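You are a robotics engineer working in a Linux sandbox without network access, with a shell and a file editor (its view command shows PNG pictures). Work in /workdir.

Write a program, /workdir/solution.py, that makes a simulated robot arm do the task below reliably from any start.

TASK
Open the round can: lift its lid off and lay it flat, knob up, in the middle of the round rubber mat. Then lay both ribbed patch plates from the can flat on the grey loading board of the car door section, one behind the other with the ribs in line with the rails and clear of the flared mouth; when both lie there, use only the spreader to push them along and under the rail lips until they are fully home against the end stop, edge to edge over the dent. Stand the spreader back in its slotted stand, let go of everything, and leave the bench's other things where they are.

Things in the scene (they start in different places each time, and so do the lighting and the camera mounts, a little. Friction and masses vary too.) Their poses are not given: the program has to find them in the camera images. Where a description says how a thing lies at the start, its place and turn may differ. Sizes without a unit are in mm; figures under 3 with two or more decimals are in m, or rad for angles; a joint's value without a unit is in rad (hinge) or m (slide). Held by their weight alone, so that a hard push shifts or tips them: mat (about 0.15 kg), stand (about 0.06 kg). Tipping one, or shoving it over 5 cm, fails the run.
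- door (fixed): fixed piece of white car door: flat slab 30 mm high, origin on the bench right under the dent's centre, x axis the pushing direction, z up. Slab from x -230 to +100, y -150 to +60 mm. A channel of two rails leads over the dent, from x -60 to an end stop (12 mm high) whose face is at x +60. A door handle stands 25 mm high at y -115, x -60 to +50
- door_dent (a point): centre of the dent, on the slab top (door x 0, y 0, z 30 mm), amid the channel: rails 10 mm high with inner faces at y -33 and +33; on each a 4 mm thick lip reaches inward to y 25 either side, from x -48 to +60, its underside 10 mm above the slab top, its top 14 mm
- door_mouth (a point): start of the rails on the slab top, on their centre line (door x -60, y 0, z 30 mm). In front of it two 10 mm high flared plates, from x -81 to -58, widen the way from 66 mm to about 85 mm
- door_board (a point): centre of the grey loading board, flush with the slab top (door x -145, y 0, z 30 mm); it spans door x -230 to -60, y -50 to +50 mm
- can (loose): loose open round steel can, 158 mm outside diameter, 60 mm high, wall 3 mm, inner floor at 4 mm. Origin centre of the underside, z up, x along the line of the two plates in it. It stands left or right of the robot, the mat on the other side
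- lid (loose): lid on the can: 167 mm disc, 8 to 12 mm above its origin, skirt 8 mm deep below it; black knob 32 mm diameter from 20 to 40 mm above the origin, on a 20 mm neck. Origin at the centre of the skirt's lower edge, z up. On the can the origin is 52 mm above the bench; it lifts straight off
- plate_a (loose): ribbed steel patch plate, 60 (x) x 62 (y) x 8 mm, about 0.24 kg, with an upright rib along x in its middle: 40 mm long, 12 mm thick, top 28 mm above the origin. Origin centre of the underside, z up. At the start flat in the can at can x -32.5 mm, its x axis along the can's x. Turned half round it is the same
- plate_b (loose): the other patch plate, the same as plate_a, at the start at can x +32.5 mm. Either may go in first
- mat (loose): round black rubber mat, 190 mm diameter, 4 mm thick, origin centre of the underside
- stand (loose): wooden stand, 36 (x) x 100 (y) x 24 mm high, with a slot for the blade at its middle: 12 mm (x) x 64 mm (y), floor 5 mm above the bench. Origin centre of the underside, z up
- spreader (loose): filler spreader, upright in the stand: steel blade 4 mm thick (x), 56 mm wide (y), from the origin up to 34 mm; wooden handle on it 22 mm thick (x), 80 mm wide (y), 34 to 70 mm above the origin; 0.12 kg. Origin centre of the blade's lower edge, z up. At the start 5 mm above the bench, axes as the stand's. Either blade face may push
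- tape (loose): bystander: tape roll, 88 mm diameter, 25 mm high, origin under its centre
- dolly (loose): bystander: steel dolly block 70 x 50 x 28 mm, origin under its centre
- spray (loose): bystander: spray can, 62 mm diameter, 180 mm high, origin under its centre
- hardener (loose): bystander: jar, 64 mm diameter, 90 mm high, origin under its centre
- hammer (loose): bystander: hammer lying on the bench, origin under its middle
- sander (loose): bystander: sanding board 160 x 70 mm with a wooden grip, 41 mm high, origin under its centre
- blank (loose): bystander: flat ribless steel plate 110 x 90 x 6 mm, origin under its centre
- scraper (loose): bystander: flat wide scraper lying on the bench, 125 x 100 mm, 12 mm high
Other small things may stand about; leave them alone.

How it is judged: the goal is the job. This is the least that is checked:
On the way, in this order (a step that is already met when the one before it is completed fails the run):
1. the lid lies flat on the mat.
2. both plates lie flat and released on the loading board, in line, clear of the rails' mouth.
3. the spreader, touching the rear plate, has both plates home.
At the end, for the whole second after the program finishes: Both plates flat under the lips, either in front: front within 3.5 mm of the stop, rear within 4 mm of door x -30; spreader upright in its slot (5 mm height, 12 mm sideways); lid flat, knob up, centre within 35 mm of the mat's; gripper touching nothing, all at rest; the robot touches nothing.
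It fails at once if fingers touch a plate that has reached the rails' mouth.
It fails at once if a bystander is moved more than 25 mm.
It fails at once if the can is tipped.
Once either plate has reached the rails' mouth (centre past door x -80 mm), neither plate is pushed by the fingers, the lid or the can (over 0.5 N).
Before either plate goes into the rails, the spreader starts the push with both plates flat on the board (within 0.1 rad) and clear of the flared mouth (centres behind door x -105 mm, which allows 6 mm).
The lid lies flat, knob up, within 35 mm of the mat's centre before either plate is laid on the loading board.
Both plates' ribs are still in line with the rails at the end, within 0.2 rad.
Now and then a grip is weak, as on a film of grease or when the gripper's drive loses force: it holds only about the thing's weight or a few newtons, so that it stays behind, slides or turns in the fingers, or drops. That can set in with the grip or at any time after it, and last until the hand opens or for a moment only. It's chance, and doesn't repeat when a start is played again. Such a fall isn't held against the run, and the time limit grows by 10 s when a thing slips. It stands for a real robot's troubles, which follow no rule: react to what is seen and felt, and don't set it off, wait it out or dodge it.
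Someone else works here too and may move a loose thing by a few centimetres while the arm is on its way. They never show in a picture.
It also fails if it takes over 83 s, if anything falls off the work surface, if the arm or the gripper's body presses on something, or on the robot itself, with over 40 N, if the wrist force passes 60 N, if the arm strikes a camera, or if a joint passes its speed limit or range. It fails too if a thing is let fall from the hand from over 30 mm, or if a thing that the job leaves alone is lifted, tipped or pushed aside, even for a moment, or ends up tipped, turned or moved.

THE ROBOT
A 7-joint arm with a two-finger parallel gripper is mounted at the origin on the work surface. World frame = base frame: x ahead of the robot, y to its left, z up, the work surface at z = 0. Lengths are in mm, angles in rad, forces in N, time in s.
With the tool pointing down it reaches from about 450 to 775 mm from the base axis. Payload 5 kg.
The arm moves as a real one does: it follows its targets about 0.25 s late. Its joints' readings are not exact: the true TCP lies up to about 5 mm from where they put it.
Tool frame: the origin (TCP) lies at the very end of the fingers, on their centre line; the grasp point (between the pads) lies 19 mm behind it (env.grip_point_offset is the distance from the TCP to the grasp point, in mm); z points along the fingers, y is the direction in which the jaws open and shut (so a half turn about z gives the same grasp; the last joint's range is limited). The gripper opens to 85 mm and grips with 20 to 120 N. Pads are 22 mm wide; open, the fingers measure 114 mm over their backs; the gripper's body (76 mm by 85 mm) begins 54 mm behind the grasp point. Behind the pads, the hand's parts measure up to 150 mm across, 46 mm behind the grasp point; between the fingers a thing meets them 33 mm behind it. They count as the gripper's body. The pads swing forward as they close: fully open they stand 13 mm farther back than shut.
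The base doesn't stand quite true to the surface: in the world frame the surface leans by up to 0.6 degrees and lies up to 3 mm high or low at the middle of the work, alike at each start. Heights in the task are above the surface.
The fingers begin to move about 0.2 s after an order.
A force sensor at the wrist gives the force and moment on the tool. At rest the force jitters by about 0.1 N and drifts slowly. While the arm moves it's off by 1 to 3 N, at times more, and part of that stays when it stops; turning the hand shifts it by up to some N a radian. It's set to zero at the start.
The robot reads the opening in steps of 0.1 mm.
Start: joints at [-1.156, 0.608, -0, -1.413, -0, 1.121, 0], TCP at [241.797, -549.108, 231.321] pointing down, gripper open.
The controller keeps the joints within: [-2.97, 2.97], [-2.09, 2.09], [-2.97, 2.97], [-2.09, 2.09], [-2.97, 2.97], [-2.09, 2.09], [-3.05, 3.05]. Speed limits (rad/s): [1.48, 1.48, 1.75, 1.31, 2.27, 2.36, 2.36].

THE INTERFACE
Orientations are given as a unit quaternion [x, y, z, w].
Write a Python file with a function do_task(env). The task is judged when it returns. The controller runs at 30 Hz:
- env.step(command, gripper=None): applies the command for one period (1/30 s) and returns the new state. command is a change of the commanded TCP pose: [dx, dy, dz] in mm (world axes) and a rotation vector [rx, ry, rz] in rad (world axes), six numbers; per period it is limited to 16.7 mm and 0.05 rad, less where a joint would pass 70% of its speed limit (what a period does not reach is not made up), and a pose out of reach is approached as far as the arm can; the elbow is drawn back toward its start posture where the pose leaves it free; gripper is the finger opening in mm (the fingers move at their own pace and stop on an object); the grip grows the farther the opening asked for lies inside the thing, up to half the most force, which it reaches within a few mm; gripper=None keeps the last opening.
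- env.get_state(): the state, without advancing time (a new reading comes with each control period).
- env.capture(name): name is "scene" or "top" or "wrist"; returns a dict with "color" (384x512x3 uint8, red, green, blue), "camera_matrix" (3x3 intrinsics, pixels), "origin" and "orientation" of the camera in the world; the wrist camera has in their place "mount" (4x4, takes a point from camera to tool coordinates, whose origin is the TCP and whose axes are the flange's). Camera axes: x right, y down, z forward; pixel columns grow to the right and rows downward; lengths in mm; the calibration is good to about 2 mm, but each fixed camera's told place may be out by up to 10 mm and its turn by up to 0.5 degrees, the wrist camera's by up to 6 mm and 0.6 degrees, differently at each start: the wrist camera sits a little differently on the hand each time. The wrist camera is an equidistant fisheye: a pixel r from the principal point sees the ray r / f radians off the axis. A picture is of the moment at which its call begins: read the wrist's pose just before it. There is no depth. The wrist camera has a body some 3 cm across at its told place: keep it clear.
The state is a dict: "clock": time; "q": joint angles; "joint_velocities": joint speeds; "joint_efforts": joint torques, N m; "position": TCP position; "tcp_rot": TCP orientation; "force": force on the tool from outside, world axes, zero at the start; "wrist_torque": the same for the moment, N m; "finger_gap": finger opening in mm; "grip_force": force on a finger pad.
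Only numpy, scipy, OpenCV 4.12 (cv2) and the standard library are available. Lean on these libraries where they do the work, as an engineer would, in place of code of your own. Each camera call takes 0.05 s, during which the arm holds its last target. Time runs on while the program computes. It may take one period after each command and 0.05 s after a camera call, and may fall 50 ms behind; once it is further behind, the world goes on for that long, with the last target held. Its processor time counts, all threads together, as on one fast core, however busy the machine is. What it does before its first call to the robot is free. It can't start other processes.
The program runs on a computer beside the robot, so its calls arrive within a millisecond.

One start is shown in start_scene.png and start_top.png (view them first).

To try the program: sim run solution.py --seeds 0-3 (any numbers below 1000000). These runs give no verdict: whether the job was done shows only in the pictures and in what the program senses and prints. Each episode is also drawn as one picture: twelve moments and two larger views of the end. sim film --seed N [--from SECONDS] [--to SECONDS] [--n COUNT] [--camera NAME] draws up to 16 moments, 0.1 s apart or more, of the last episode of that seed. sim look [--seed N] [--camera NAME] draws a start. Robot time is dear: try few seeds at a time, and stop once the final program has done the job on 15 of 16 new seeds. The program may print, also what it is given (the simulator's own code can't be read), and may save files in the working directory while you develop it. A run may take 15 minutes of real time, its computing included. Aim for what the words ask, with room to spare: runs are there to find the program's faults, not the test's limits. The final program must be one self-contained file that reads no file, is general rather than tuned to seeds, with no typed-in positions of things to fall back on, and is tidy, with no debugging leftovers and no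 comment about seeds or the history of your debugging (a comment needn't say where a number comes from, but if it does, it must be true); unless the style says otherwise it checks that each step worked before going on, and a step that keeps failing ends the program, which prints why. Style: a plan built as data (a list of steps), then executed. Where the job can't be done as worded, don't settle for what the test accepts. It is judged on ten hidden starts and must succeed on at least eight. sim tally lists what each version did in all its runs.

View /workdir/start_scene.png

View /workdir/start_top.png

```bash
cd /workdir; ls -la; sim --help; sim run --help; sim look --help; sim film --help; nproc; python3 -V; python3 -c "import scipy,numpy;print(scipy.__version__,numpy.__version__)"
```

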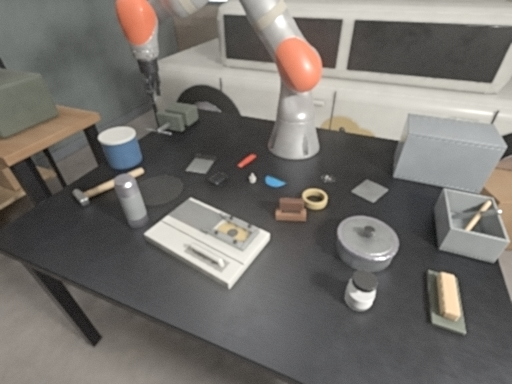

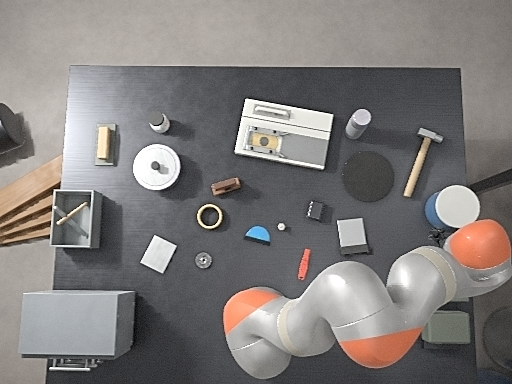

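```text
total 568
drwxr-xr-x  3 agent agent   4096 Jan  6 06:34 .
drwxr-xr-x 23 root  root    4096 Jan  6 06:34 ..
drwxr-xr-x  2 agent agent   4096 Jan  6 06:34 pics
-rw-r--r--  1 agent agent 267637 Jan  1  1970 start_scene.png
-rw-r--r--  1 agent agent 295876 Jan  1  1970 start_top.png
usage: sim [-h] {run,look,film,tally} ...

positional arguments:
  {run,look,film,tally}

options:
  -h, --help            show this help message and exit
usage: sim run [-h] [--seeds SEEDS] [--film] program

positional arguments:
  program

options:
  -h, --help     show this help message and exit
  --seeds SEEDS
  --film
usage: sim look [-h] [--seed SEED] [--camera CAMERA]

options:
  -h, --help       show this help message and exit
  --seed SEED
  --camera CAMERA
usage: sim film [-h] [--seed SEED] [--from START] [--to STOP] [--n N]
                [--camera CAMERA]

options:
  -h, --help       show this help message and exit
  --seed SEED
  --from START
  --to STOP
  --n N
  --camera CAMERA
4
Python 3.13.15
1.16.1 2.3.5
```

```bash
cd /workdir; for s in 1 2 3 4 5 6; do sim look --seed $s --camera top; done; sim look --seed 1 --camera wrist; sim look --seed 1; ls -la pics; sim tally; python3 -c "import matplotlib"
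```

```text
picture: /workdir/pics/look_1.png
picture: /workdir/pics/look_2.png
picture: /workdir/pics/look_3.png
picture: /workdir/pics/look_4.png
picture: /workdir/pics/look_5.png
picture: /workdir/pics/look_6.png
picture: /workdir/pics/look_7.png
picture: /workdir/pics/look_8.png
total 2276
drwxr-xr-x 2 agent agent   4096 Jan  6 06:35 .
drwxr-xr-x 3 agent agent   4096 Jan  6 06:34 ..
-rw-r--r-- 1 agent agent 295002 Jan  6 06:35 look_1.png
-rw-r--r-- 1 agent agent 297714 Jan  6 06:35 look_2.png
-rw-r--r-- 1 agent agent 293801 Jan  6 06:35 look_3.png
-rw-r--r-- 1 agent agent 292000 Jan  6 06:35 look_4.png
-rw-r--r-- 1 agent agent 298410 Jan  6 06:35 look_5.png
-rw-r--r-- 1 agent agent 300981 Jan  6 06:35 look_6.png
-rw-r--r-- 1 agent agent 263206 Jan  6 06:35 look_7.png
-rw-r--r-- 1 agent agent 264621 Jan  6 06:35 look_8.png
no runs yet
Traceback (most recent call last):
  File "<string>", line 1, in <module>
    import matplotlib
ModuleNotFoundError: No module named 'matplotlib'
```

```bash
cd /workdir; python3 -c "
import cv2,numpy as np
im=[cv2.imread(f'pics/look_{i}.png') for i in range(1,9)]
print([i.shape for i in im])
m=np.vstack([np.hstack(im[0:3]),np.hstack(im[3:6])])
cv2.imwrite('m.png',m)
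cv2.imwrite('m2.png',cv2.resize(np.hstack(im[6:8]),None,fx=1.6,fy=1.6,interpolation=cv2.INTER_CUBIC))
"
```

View /workdir/m.png

View /workdir/m2.png

```text
[(384, 512, 3), (384, 512, 3), (384, 512, 3), (384, 512, 3), (384, 512, 3), (384, 512, 3), (384, 512, 3), (384, 512, 3)]
```

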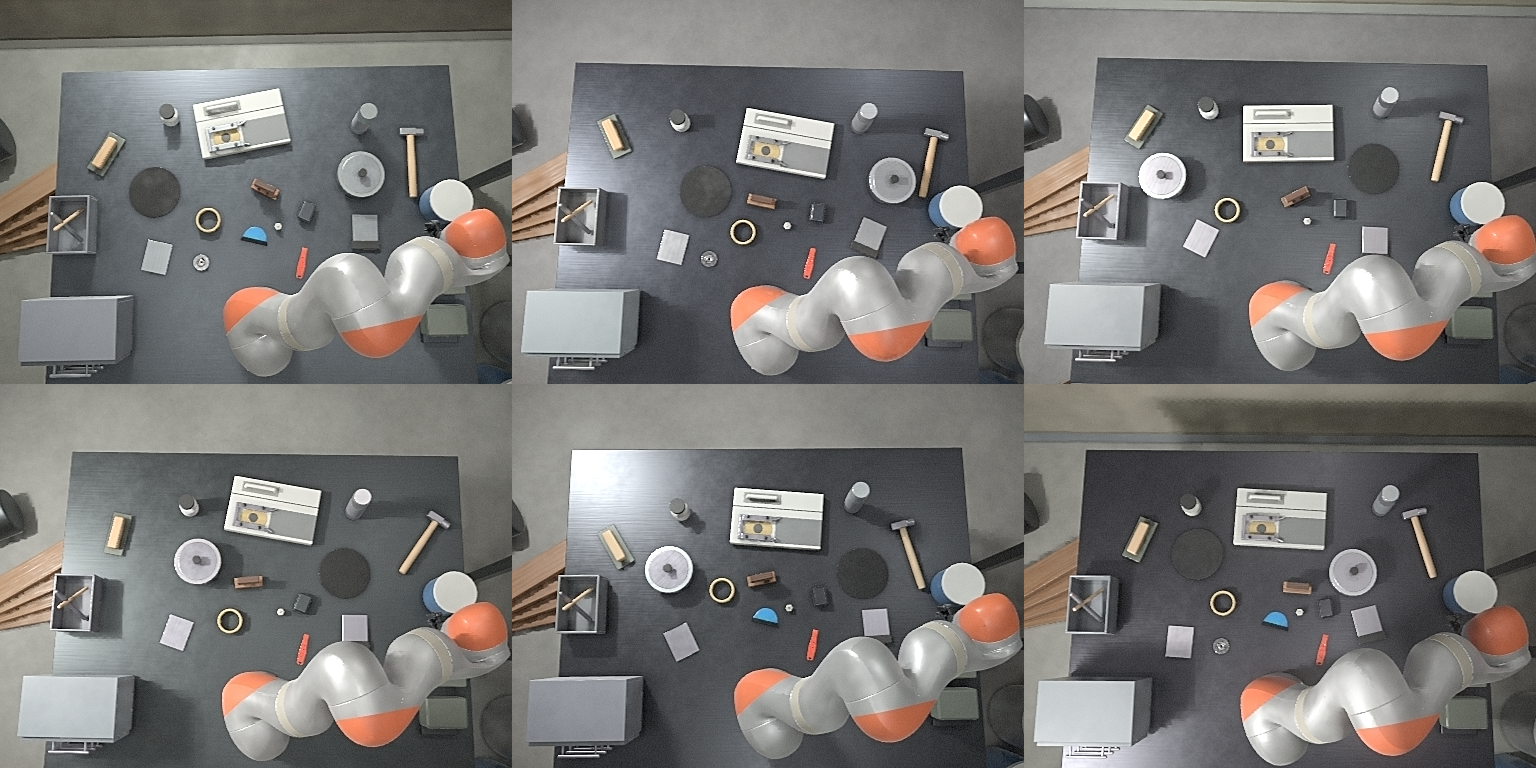

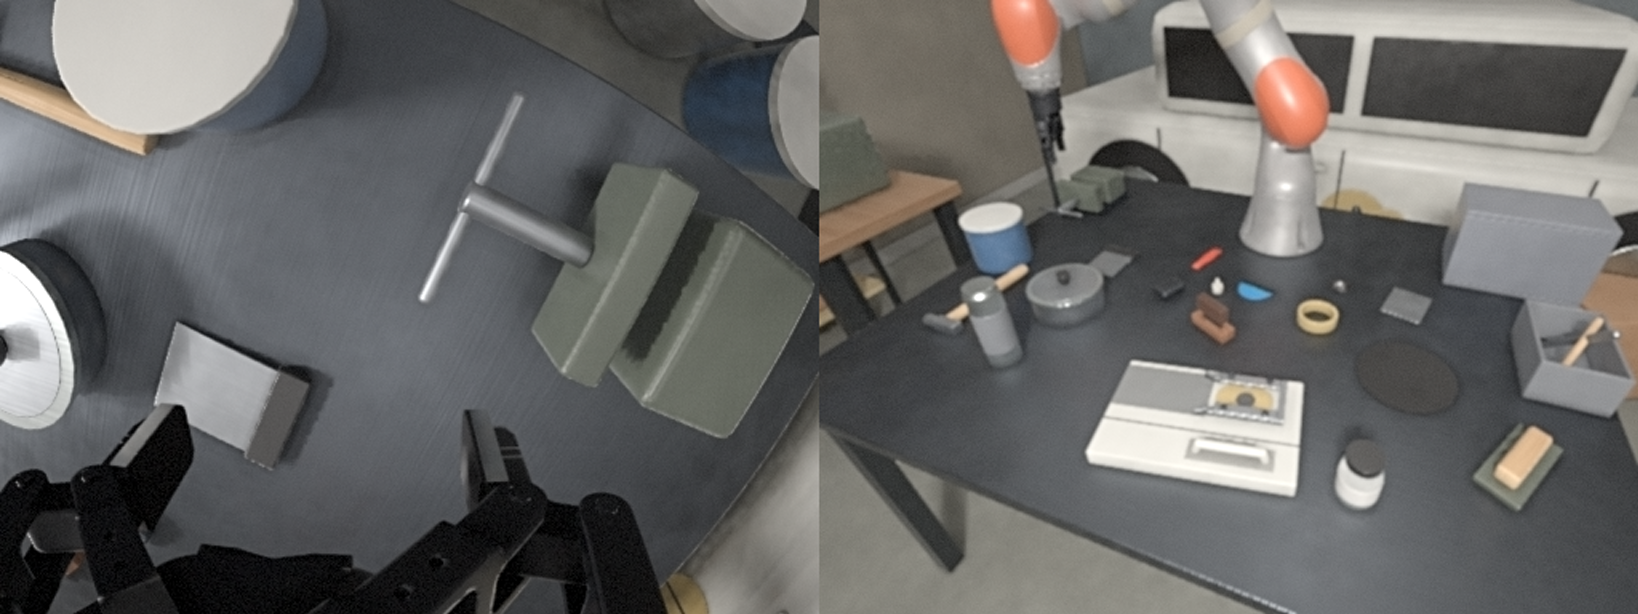

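```bash
cd /workdir; mkdir -p data; cat > probe1.py <<'E'
import numpy as np, pickle
from scipy.spatial.transform import Rotation as R
def do_task(env):
    np.set_printoptions(precision=4,suppress=True)
    log=[];caps=[]
    s=env.get_state(); print(s, env.grip_point_offset, [a for a in dir(env) if a[0]!='_'])
    def cap(n,tag):
        s=env.get_state(); c=env.capture(n); caps.append((tag,n,s,c)); return c
    for n in ['top','scene','wrist']:
        c=cap(n,'start'); print(n,{k:v for k,v in c.items() if k!='color'})
    st=dict(p=np.array(s['position']),R=R.from_quat(s['tcp_rot']))
    R0=st['R']; print(R0.as_matrix())
    def go(p,yaw,T,g=None,hold=15):
        p0=st['p'];r0=st['R'];r1=R.from_euler('z',yaw)*R0
        rv=(r1*r0.inv()).as_rotvec(); n=int(T*30); last=0
        for i in range(1,n+1):
            u=i/n;u=u*u*(3-2*u)
            s=env.step(np.r_[(np.array(p)-p0)*(u-last),rv*(u-last)],g);last=u
            log.append((p0+(np.array(p)-p0)*u,s))
        for i in range(hold): log.append((np.array(p),env.step(np.zeros(6),g)))
        st['p']=np.array(p,float);st['R']=r1
        s=log[-1][1];print(s['clock'],p,s['position'],s['q'],s['force'],s['finger_gap'])
    go(st['p'],0,.1,40,25);cap('wrist','g40')
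    go(st['p'],0,.1,0,25);cap('wrist','g0')
    go([500,-330,260],0.55,1.5,85);cap('wrist','a')
    go([560,-100,220],1.156,1.5);cap('wrist','b');cap('top','b')
    go([620,-100,130],1.156,1.);cap('wrist','c')
    go([620,-100,130],1.156+1.57,1.5);cap('wrist','d')
    go([620,-100,130],1.156,1.5)
    go([620,-100,130],1.156-1.57,1.5);cap('wrist','e')
    go([470,0,170],1.156,1.5);cap('wrist','f')
    go([500,300,180],1.7,1.5);cap('wrist','g');cap('top','g')
    pickle.dump((log,caps),open('/workdir/data/probe1.pkl','wb'))
E
sim run probe1.py --seeds 1
```

```text
seed 1: ran (19.37 s)
  peaks (forces smoothed over 0.04 s; joint_speed as a share of its limit): {'wrist_N': 1.4, 'joint_speed': 0.57}
  printed:
    {'clock': 0.0, 'q': array([-1.156 ,  0.6078,  0.    , -1.4132,  0.    ,  1.1206, -0.    ]), 'joint_velocities': array([-0.0027, -0.0003,  0.0032,  0.0024,  0.0021,  0.0024,  0.0013]), 'joint_efforts': array([ -0.3721, -58.0695,  -0.6741,  23.8684,  -0.6527,   0.0099,
             0.0048]), 'position': array([ 241.7972, -549.105 ,  231.319 ]), 'tcp_rot': array([ 0.8376, -0.5463, -0.    , -0.    ]), 'force': array([0., 0., 0.]), 'wrist_torque': array([ 0.0044, -0.0101,  0.003 ]), 'grip_force': 0.0, 'finger_gap': 85.44200000000001} 18.700000000000003 ['MotionError', 'capture', 'get_state', 'grip_point_offset', 'step']
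    top {'camera_matrix': array([[475.3376,   0.    , 261.8531],
           [  0.    , 475.3376, 190.5666],
           [  0.    ,   0.    ,   1.    ]]), 'origin': array([ 160.5954,  -15.8237, 1728.1139]), 'orientation': array([-0.6971,  0.7118, -0.0561,  0.0648])}
    scene {'camera_matrix': array([[285.4577,   0.    , 256.3489],
           [  0.    , 285.4577, 190.4321],
           [  0.    ,   0.    ,   1.    ]]), 'origin': array([1185.9215,  269.5692,  649.3108]), 'orientation': array([ 0.5092,  0.7381, -0.3602, -0.2573])}
    wrist {'camera_matrix': array([[314.6947,   0.    , 251.9643],
           [  0.    , 314.6947, 191.4963],
           [  0.    ,   0.    ,   1.    ]]), 'mount': array([[  -0.0005,   -0.9495,   -0.3138,   80.791 ],
           [   1.    ,   -0.0006,    0.0002,   22.3407],
           [  -0.0004,   -0.3138,    0.9495, -142.4283],
           [   0.    ,    0.    ,    0.    ,    1.    ]])}
    [[ 0.403  -0.9152 -0.    ]
     [-0.9152 -0.403   0.    ]
     [-0.     -0.     -1.    ]]
    1.0833 [ 241.7972 -549.105   231.319 ] [ 241.7947 -549.1124  231.3235] [-1.156   0.6078 -0.     -1.4132 -0.      1.1206  0.    ] [0.0131 0.0472 0.0038] 39.984
    2.0667 [ 241.7972 -549.105   231.319 ] [ 241.7955 -549.1112  231.3211] [-1.156   0.6078 -0.     -1.4132  0.      1.1206  0.    ] [-0.1522  0.064   0.0014] 0.0
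    4.1167 [500, -330, 260] [ 499.6125 -330.3538  259.9453] [-0.6715  0.5805  0.1332 -1.3849 -0.0788  1.1814  0.0769] [0.3558 0.4849 0.0348] 84.966
    6.1667 [560, -100, 220] [ 559.9134 -100.3546  220.0577] [-0.31    0.561   0.1894 -1.5333 -0.1152  1.0583 -0.0915] [ 0.2441  0.7129 -0.046 ] 84.966
    7.7667 [620, -100, 130] [619.7984 -99.9996 130.279 ] [-0.2209  0.7909  0.0974 -1.3833 -0.0838  0.9714 -0.1049] [0.4058 0.7023 0.1996] 84.966
    9.8167 [620, -100, 130] [619.9794 -99.9913 129.9733] [-0.3407  0.8087  0.2915 -1.3827 -0.2519  0.9867 -1.5482] [-0.4957  1.3754  0.2304] 84.966
    11.8667 [620, -100, 130] [620.0021 -99.9963 130.0017] [-0.091   0.7923 -0.1102 -1.3827  0.095   0.9718 -0.2248] [0.1655 0.7255 0.0014] 84.966
    13.8667 [620, -100, 130] [ 619.9771 -100.0041  129.9712] [ 0.0247  0.8095 -0.2977 -1.3827  0.2573  0.9874  1.2249] [ 0.0019  0.1668 -0.1917] 84.966
    15.9167 [470, 0, 170] [470.2457  -0.1473 169.949 ] [-0.1012  0.4368  0.1248 -1.8833 -0.0717  0.8257  0.0631] [ 0.2986  0.9371 -0.095 ] 84.966
    17.9667 [500, 300, 180] [499.9583 299.5296 179.9722] [ 0.4116  0.6398  0.1876 -1.5186 -0.1331  0.9958  0.0922] [0.2785 1.3011 0.072 ] 84.966
seed 1 drawn, picture: /workdir/pics/film_1_1.png
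1 run
```

```bash
cd /workdir; cat > mont.py <<'E'
import cv2,numpy as np
def mont(ims,fn,cols=3,sc=1,labels=None):
    ims=[np.ascontiguousarray(i[...,::-1]) for i in ims]
    if sc!=1: ims=[cv2.resize(i,None,fx=sc,fy=sc,interpolation=cv2.INTER_CUBIC) for i in ims]
    if labels:
        for i,l in zip(ims,labels): cv2.putText(i,str(l),(4,14),0,0.5,(0,255,255),1)
    while len(ims)%cols: ims.append(np.zeros_like(ims[0]))
    cv2.imwrite(fn,np.vstack([np.hstack(ims[i:i+cols]) for i in range(0,len(ims),cols)]))
E
python3 -c "
import pickle,numpy as np
from mont import *
log,caps=pickle.load(open('data/probe1.pkl','rb'))
w=[c for c in caps if c[1]=='wrist'][1:]
mont([c[3]['color'] for c in w],'m.png',3,1,[c[0] for c in w])
for p,s in log[:28:2]: print(round(s['clock'],2),s['finger_gap'],s['grip_force'])
for p,s in log[28:56:2]: print(round(s['clock'],2),s['finger_gap'],s['grip_force'])
for p,s in log[56:116:2]: print(round(s['clock'],2),p.round(1),s['position'].round(1),s['force'].round(1),s['finger_gap'])
"
```

View /workdir/m.png

```text
0.18 85.44200000000001 0.0
0.25 85.44200000000001 0.0
0.32 85.44200000000001 0.0
0.38 81.99100000000001 0.0
0.45 73.185 0.0
0.52 63.903 0.0
0.58 54.145 0.0
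0.65 43.91100000000001 0.0
0.72 40.103 0.0
0.78 39.984 0.0
0.85 39.984 0.0
0.92 39.984 0.0
0.98 39.984 0.0
1.05 39.984 0.0
1.17 39.984 0.0
1.23 39.984 0.0
1.3 39.984 0.0
1.37 36.414 0.0
1.43 26.656000000000002 0.0
1.5 16.66 0.0
1.57 6.664000000000001 0.0
1.63 0.11900000000000001 0.0
1.7 0.0 0.0
1.77 0.0 0.0
1.83 0.0 0.0
1.9 0.0 0.0
1.97 0.0 0.0
2.03 0.0 0.0
2.15 [ 242.2 -548.8  231.4] [ 241.8 -549.1  231.3] [-0.1  0.  -0. ] 0.0
2.22 [ 245.1 -546.3  231.7] [ 241.8 -549.1  231.3] [-0.1 -0.2 -0.1] 0.0
2.28 [ 250.7 -541.6  232.3] [ 242.2 -548.8  231.3] [-0.1 -0.2  0.2] 0.0
2.35 [ 258.6 -534.8  233.2] [ 243.3 -547.8  231.5] [-0.7 -0.4  0.1] 3.5700000000000003
2.42 [ 268.7 -526.3  234.3] [ 246.1 -545.4  231.8] [-0.9 -1.1  0.4] 13.328000000000001
2.48 [ 280.5 -516.2  235.6] [ 250.9 -541.4  232.3] [-0.5 -0.6 -0.4] 23.324
2.55 [ 294.  -504.8  237.1] [ 257.7 -535.8  233.1] [-1.  -0.4 -0.6] 33.32
2.62 [ 308.7 -492.3  238.8] [ 266.5 -528.5  234. ] [-0.2 -0.3  1.4] 43.197
2.68 [ 324.5 -478.9  240.5] [ 277.2 -519.7  235.2] [-0.7 -1.4  0.8] 53.193000000000005
2.75 [ 341.  -464.9  242.3] [ 289.4 -509.6  236.6] [-0.8 -0.8  1.5] 62.95100000000001
2.82 [ 358.  -450.5  244.2] [ 303.1 -498.2  238.1] [-1.2 -0.8  1.3] 72.233
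2.88 [ 375.2 -435.9  246.1] [ 318.  -485.9  239.7] [-0.9  0.4  0.2] 81.158
2.95 [ 392.3 -421.4  248. ] [ 333.7 -472.9  241.5] [-1.7 -0.8  0.3] 84.966
3.02 [ 409.1 -407.1  249.9] [ 350.  -459.2  243.2] [-0.1 -0.3 -0.7] 84.966
3.08 [ 425.3 -393.4  251.7] [ 366.6 -445.2  245.1] [-0.3 -0.  -1.2] 84.966
3.15 [ 440.6 -380.4  253.4] [ 383.3 -431.2  246.9] [0.5 0.3 0.8] 84.966
3.22 [ 454.7 -368.4  255. ] [ 399.8 -417.2  248.7] [ 1.2  0.7 -0.9] 84.966
3.28 [ 467.4 -357.7  256.4] [ 415.8 -403.6  250.5] [ 1.1  1.  -0.7] 84.966
3.35 [ 478.4 -348.3  257.6] [ 431.  -390.6  252.2] [-0.7 -0.4 -0.6] 84.966
3.42 [ 487.5 -340.6  258.6] [ 445.2 -378.3  253.8] [2.  0.8 1.1] 84.966
3.48 [ 494.2 -334.9  259.4] [ 458.2 -367.1  255.3] [ 1.4  0.9 -0.5] 84.966
3.55 [ 498.5 -331.3  259.8] [ 469.6 -357.2  256.5] [ 0.5  1.3 -0.8] 84.966
3.62 [ 500. -330.  260.] [ 479.2 -348.7  257.6] [ 1.5  0.9 -0.9] 84.966
3.68 [ 500 -330  260] [ 486.7 -342.1  258.5] [ 0.9  1.2 -1. ] 84.966
3.75 [ 500 -330  260] [ 491.9 -337.4  259.1] [2.2 1.4 0. ] 84.966
3.82 [ 500 -330  260] [ 495.3 -334.3  259.4] [ 1.3  1.  -0.2] 84.966
3.88 [ 500 -330  260] [ 497.3 -332.5  259.7] [ 0.5  0.6 -0.1] 84.966
3.95 [ 500 -330  260] [ 498.4 -331.4  259.8] [ 0.1  0.4 -0.5] 84.966
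4.02 [ 500 -330  260] [ 499.1 -330.8  259.9] [ 0.2  0.5 -0.2] 84.966
4.08 [ 500 -330  260] [ 499.5 -330.5  259.9] [0.2 0.5 0. ] 84.966
```

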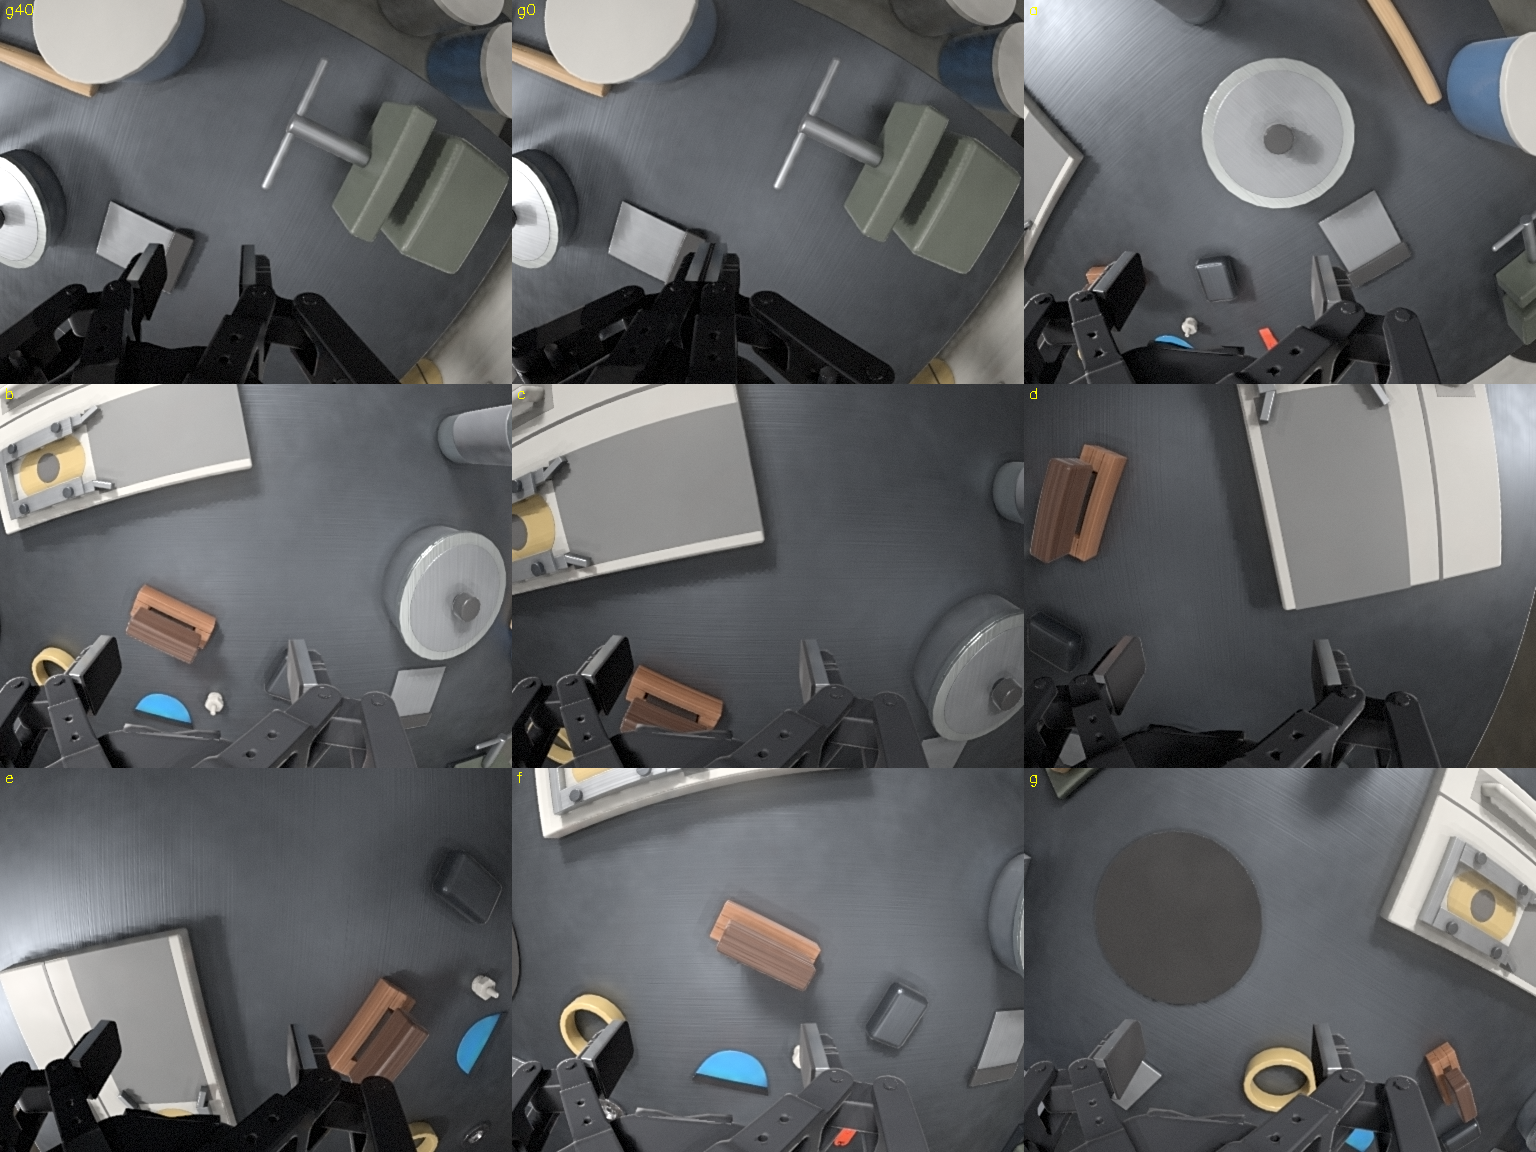

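```bash
cd /workdir; cat > vis0.py <<'E'
import numpy as np, cv2, pickle
from scipy.spatial.transform import Rotation as R
def T(p,q):
    m=np.eye(4);m[:3,:3]=R.from_quat(q).as_matrix();m[:3,3]=p;return m
class V:
    def __init__(s,st,c):
        s.im=c['color'];s.K=c['camera_matrix'];s.fish='mount' in c
        s.tool=T(st['position'],st['tcp_rot'])
        s.T=s.tool@c['mount'] if s.fish else T(c['origin'],c['orientation'])
    def proj(s,P):
        q=(P-s.T[:3,3])@s.T[:3,:3]
        if s.fish:
            r=np.hypot(q[...,0],q[...,1])+1e-9;k=np.arctan2(r,q[...,2])/r
        else:k=1/q[...,2]
        return q[...,:2]*k[...,None]*s.K[0,0]+s.K[:2,2]
    def rect(s,c,z,half,res):
        a=np.arange(-half,half,res);X,Y=np.meshgrid(c[0]-a,c[1]-a,indexing='ij')
        u=s.proj(np.stack([X,Y,0*X+z],-1)).astype(np.float32)
        return cv2.remap(s.im,u,None,cv2.INTER_CUBIC)
E
python3 -c "
from vis0 import *
from mont import *
log,caps=pickle.load(open('data/probe1.pkl','rb'))
w={(c[0],c[1]):V(c[2],c[3]) for c in caps}
mont([w[k].rect((680,20),30,230,.6) for k in [('start','top'),('b','wrist'),('d','wrist'),('g','wrist')]],'m.png',2)
mont([w[k].im[220:330,40:340] for k in [('g0','wrist'),('b','wrist'),('e','wrist')]],'m2.png',1,4)
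"
```

View /workdir/m.png

View /workdir/m2.png

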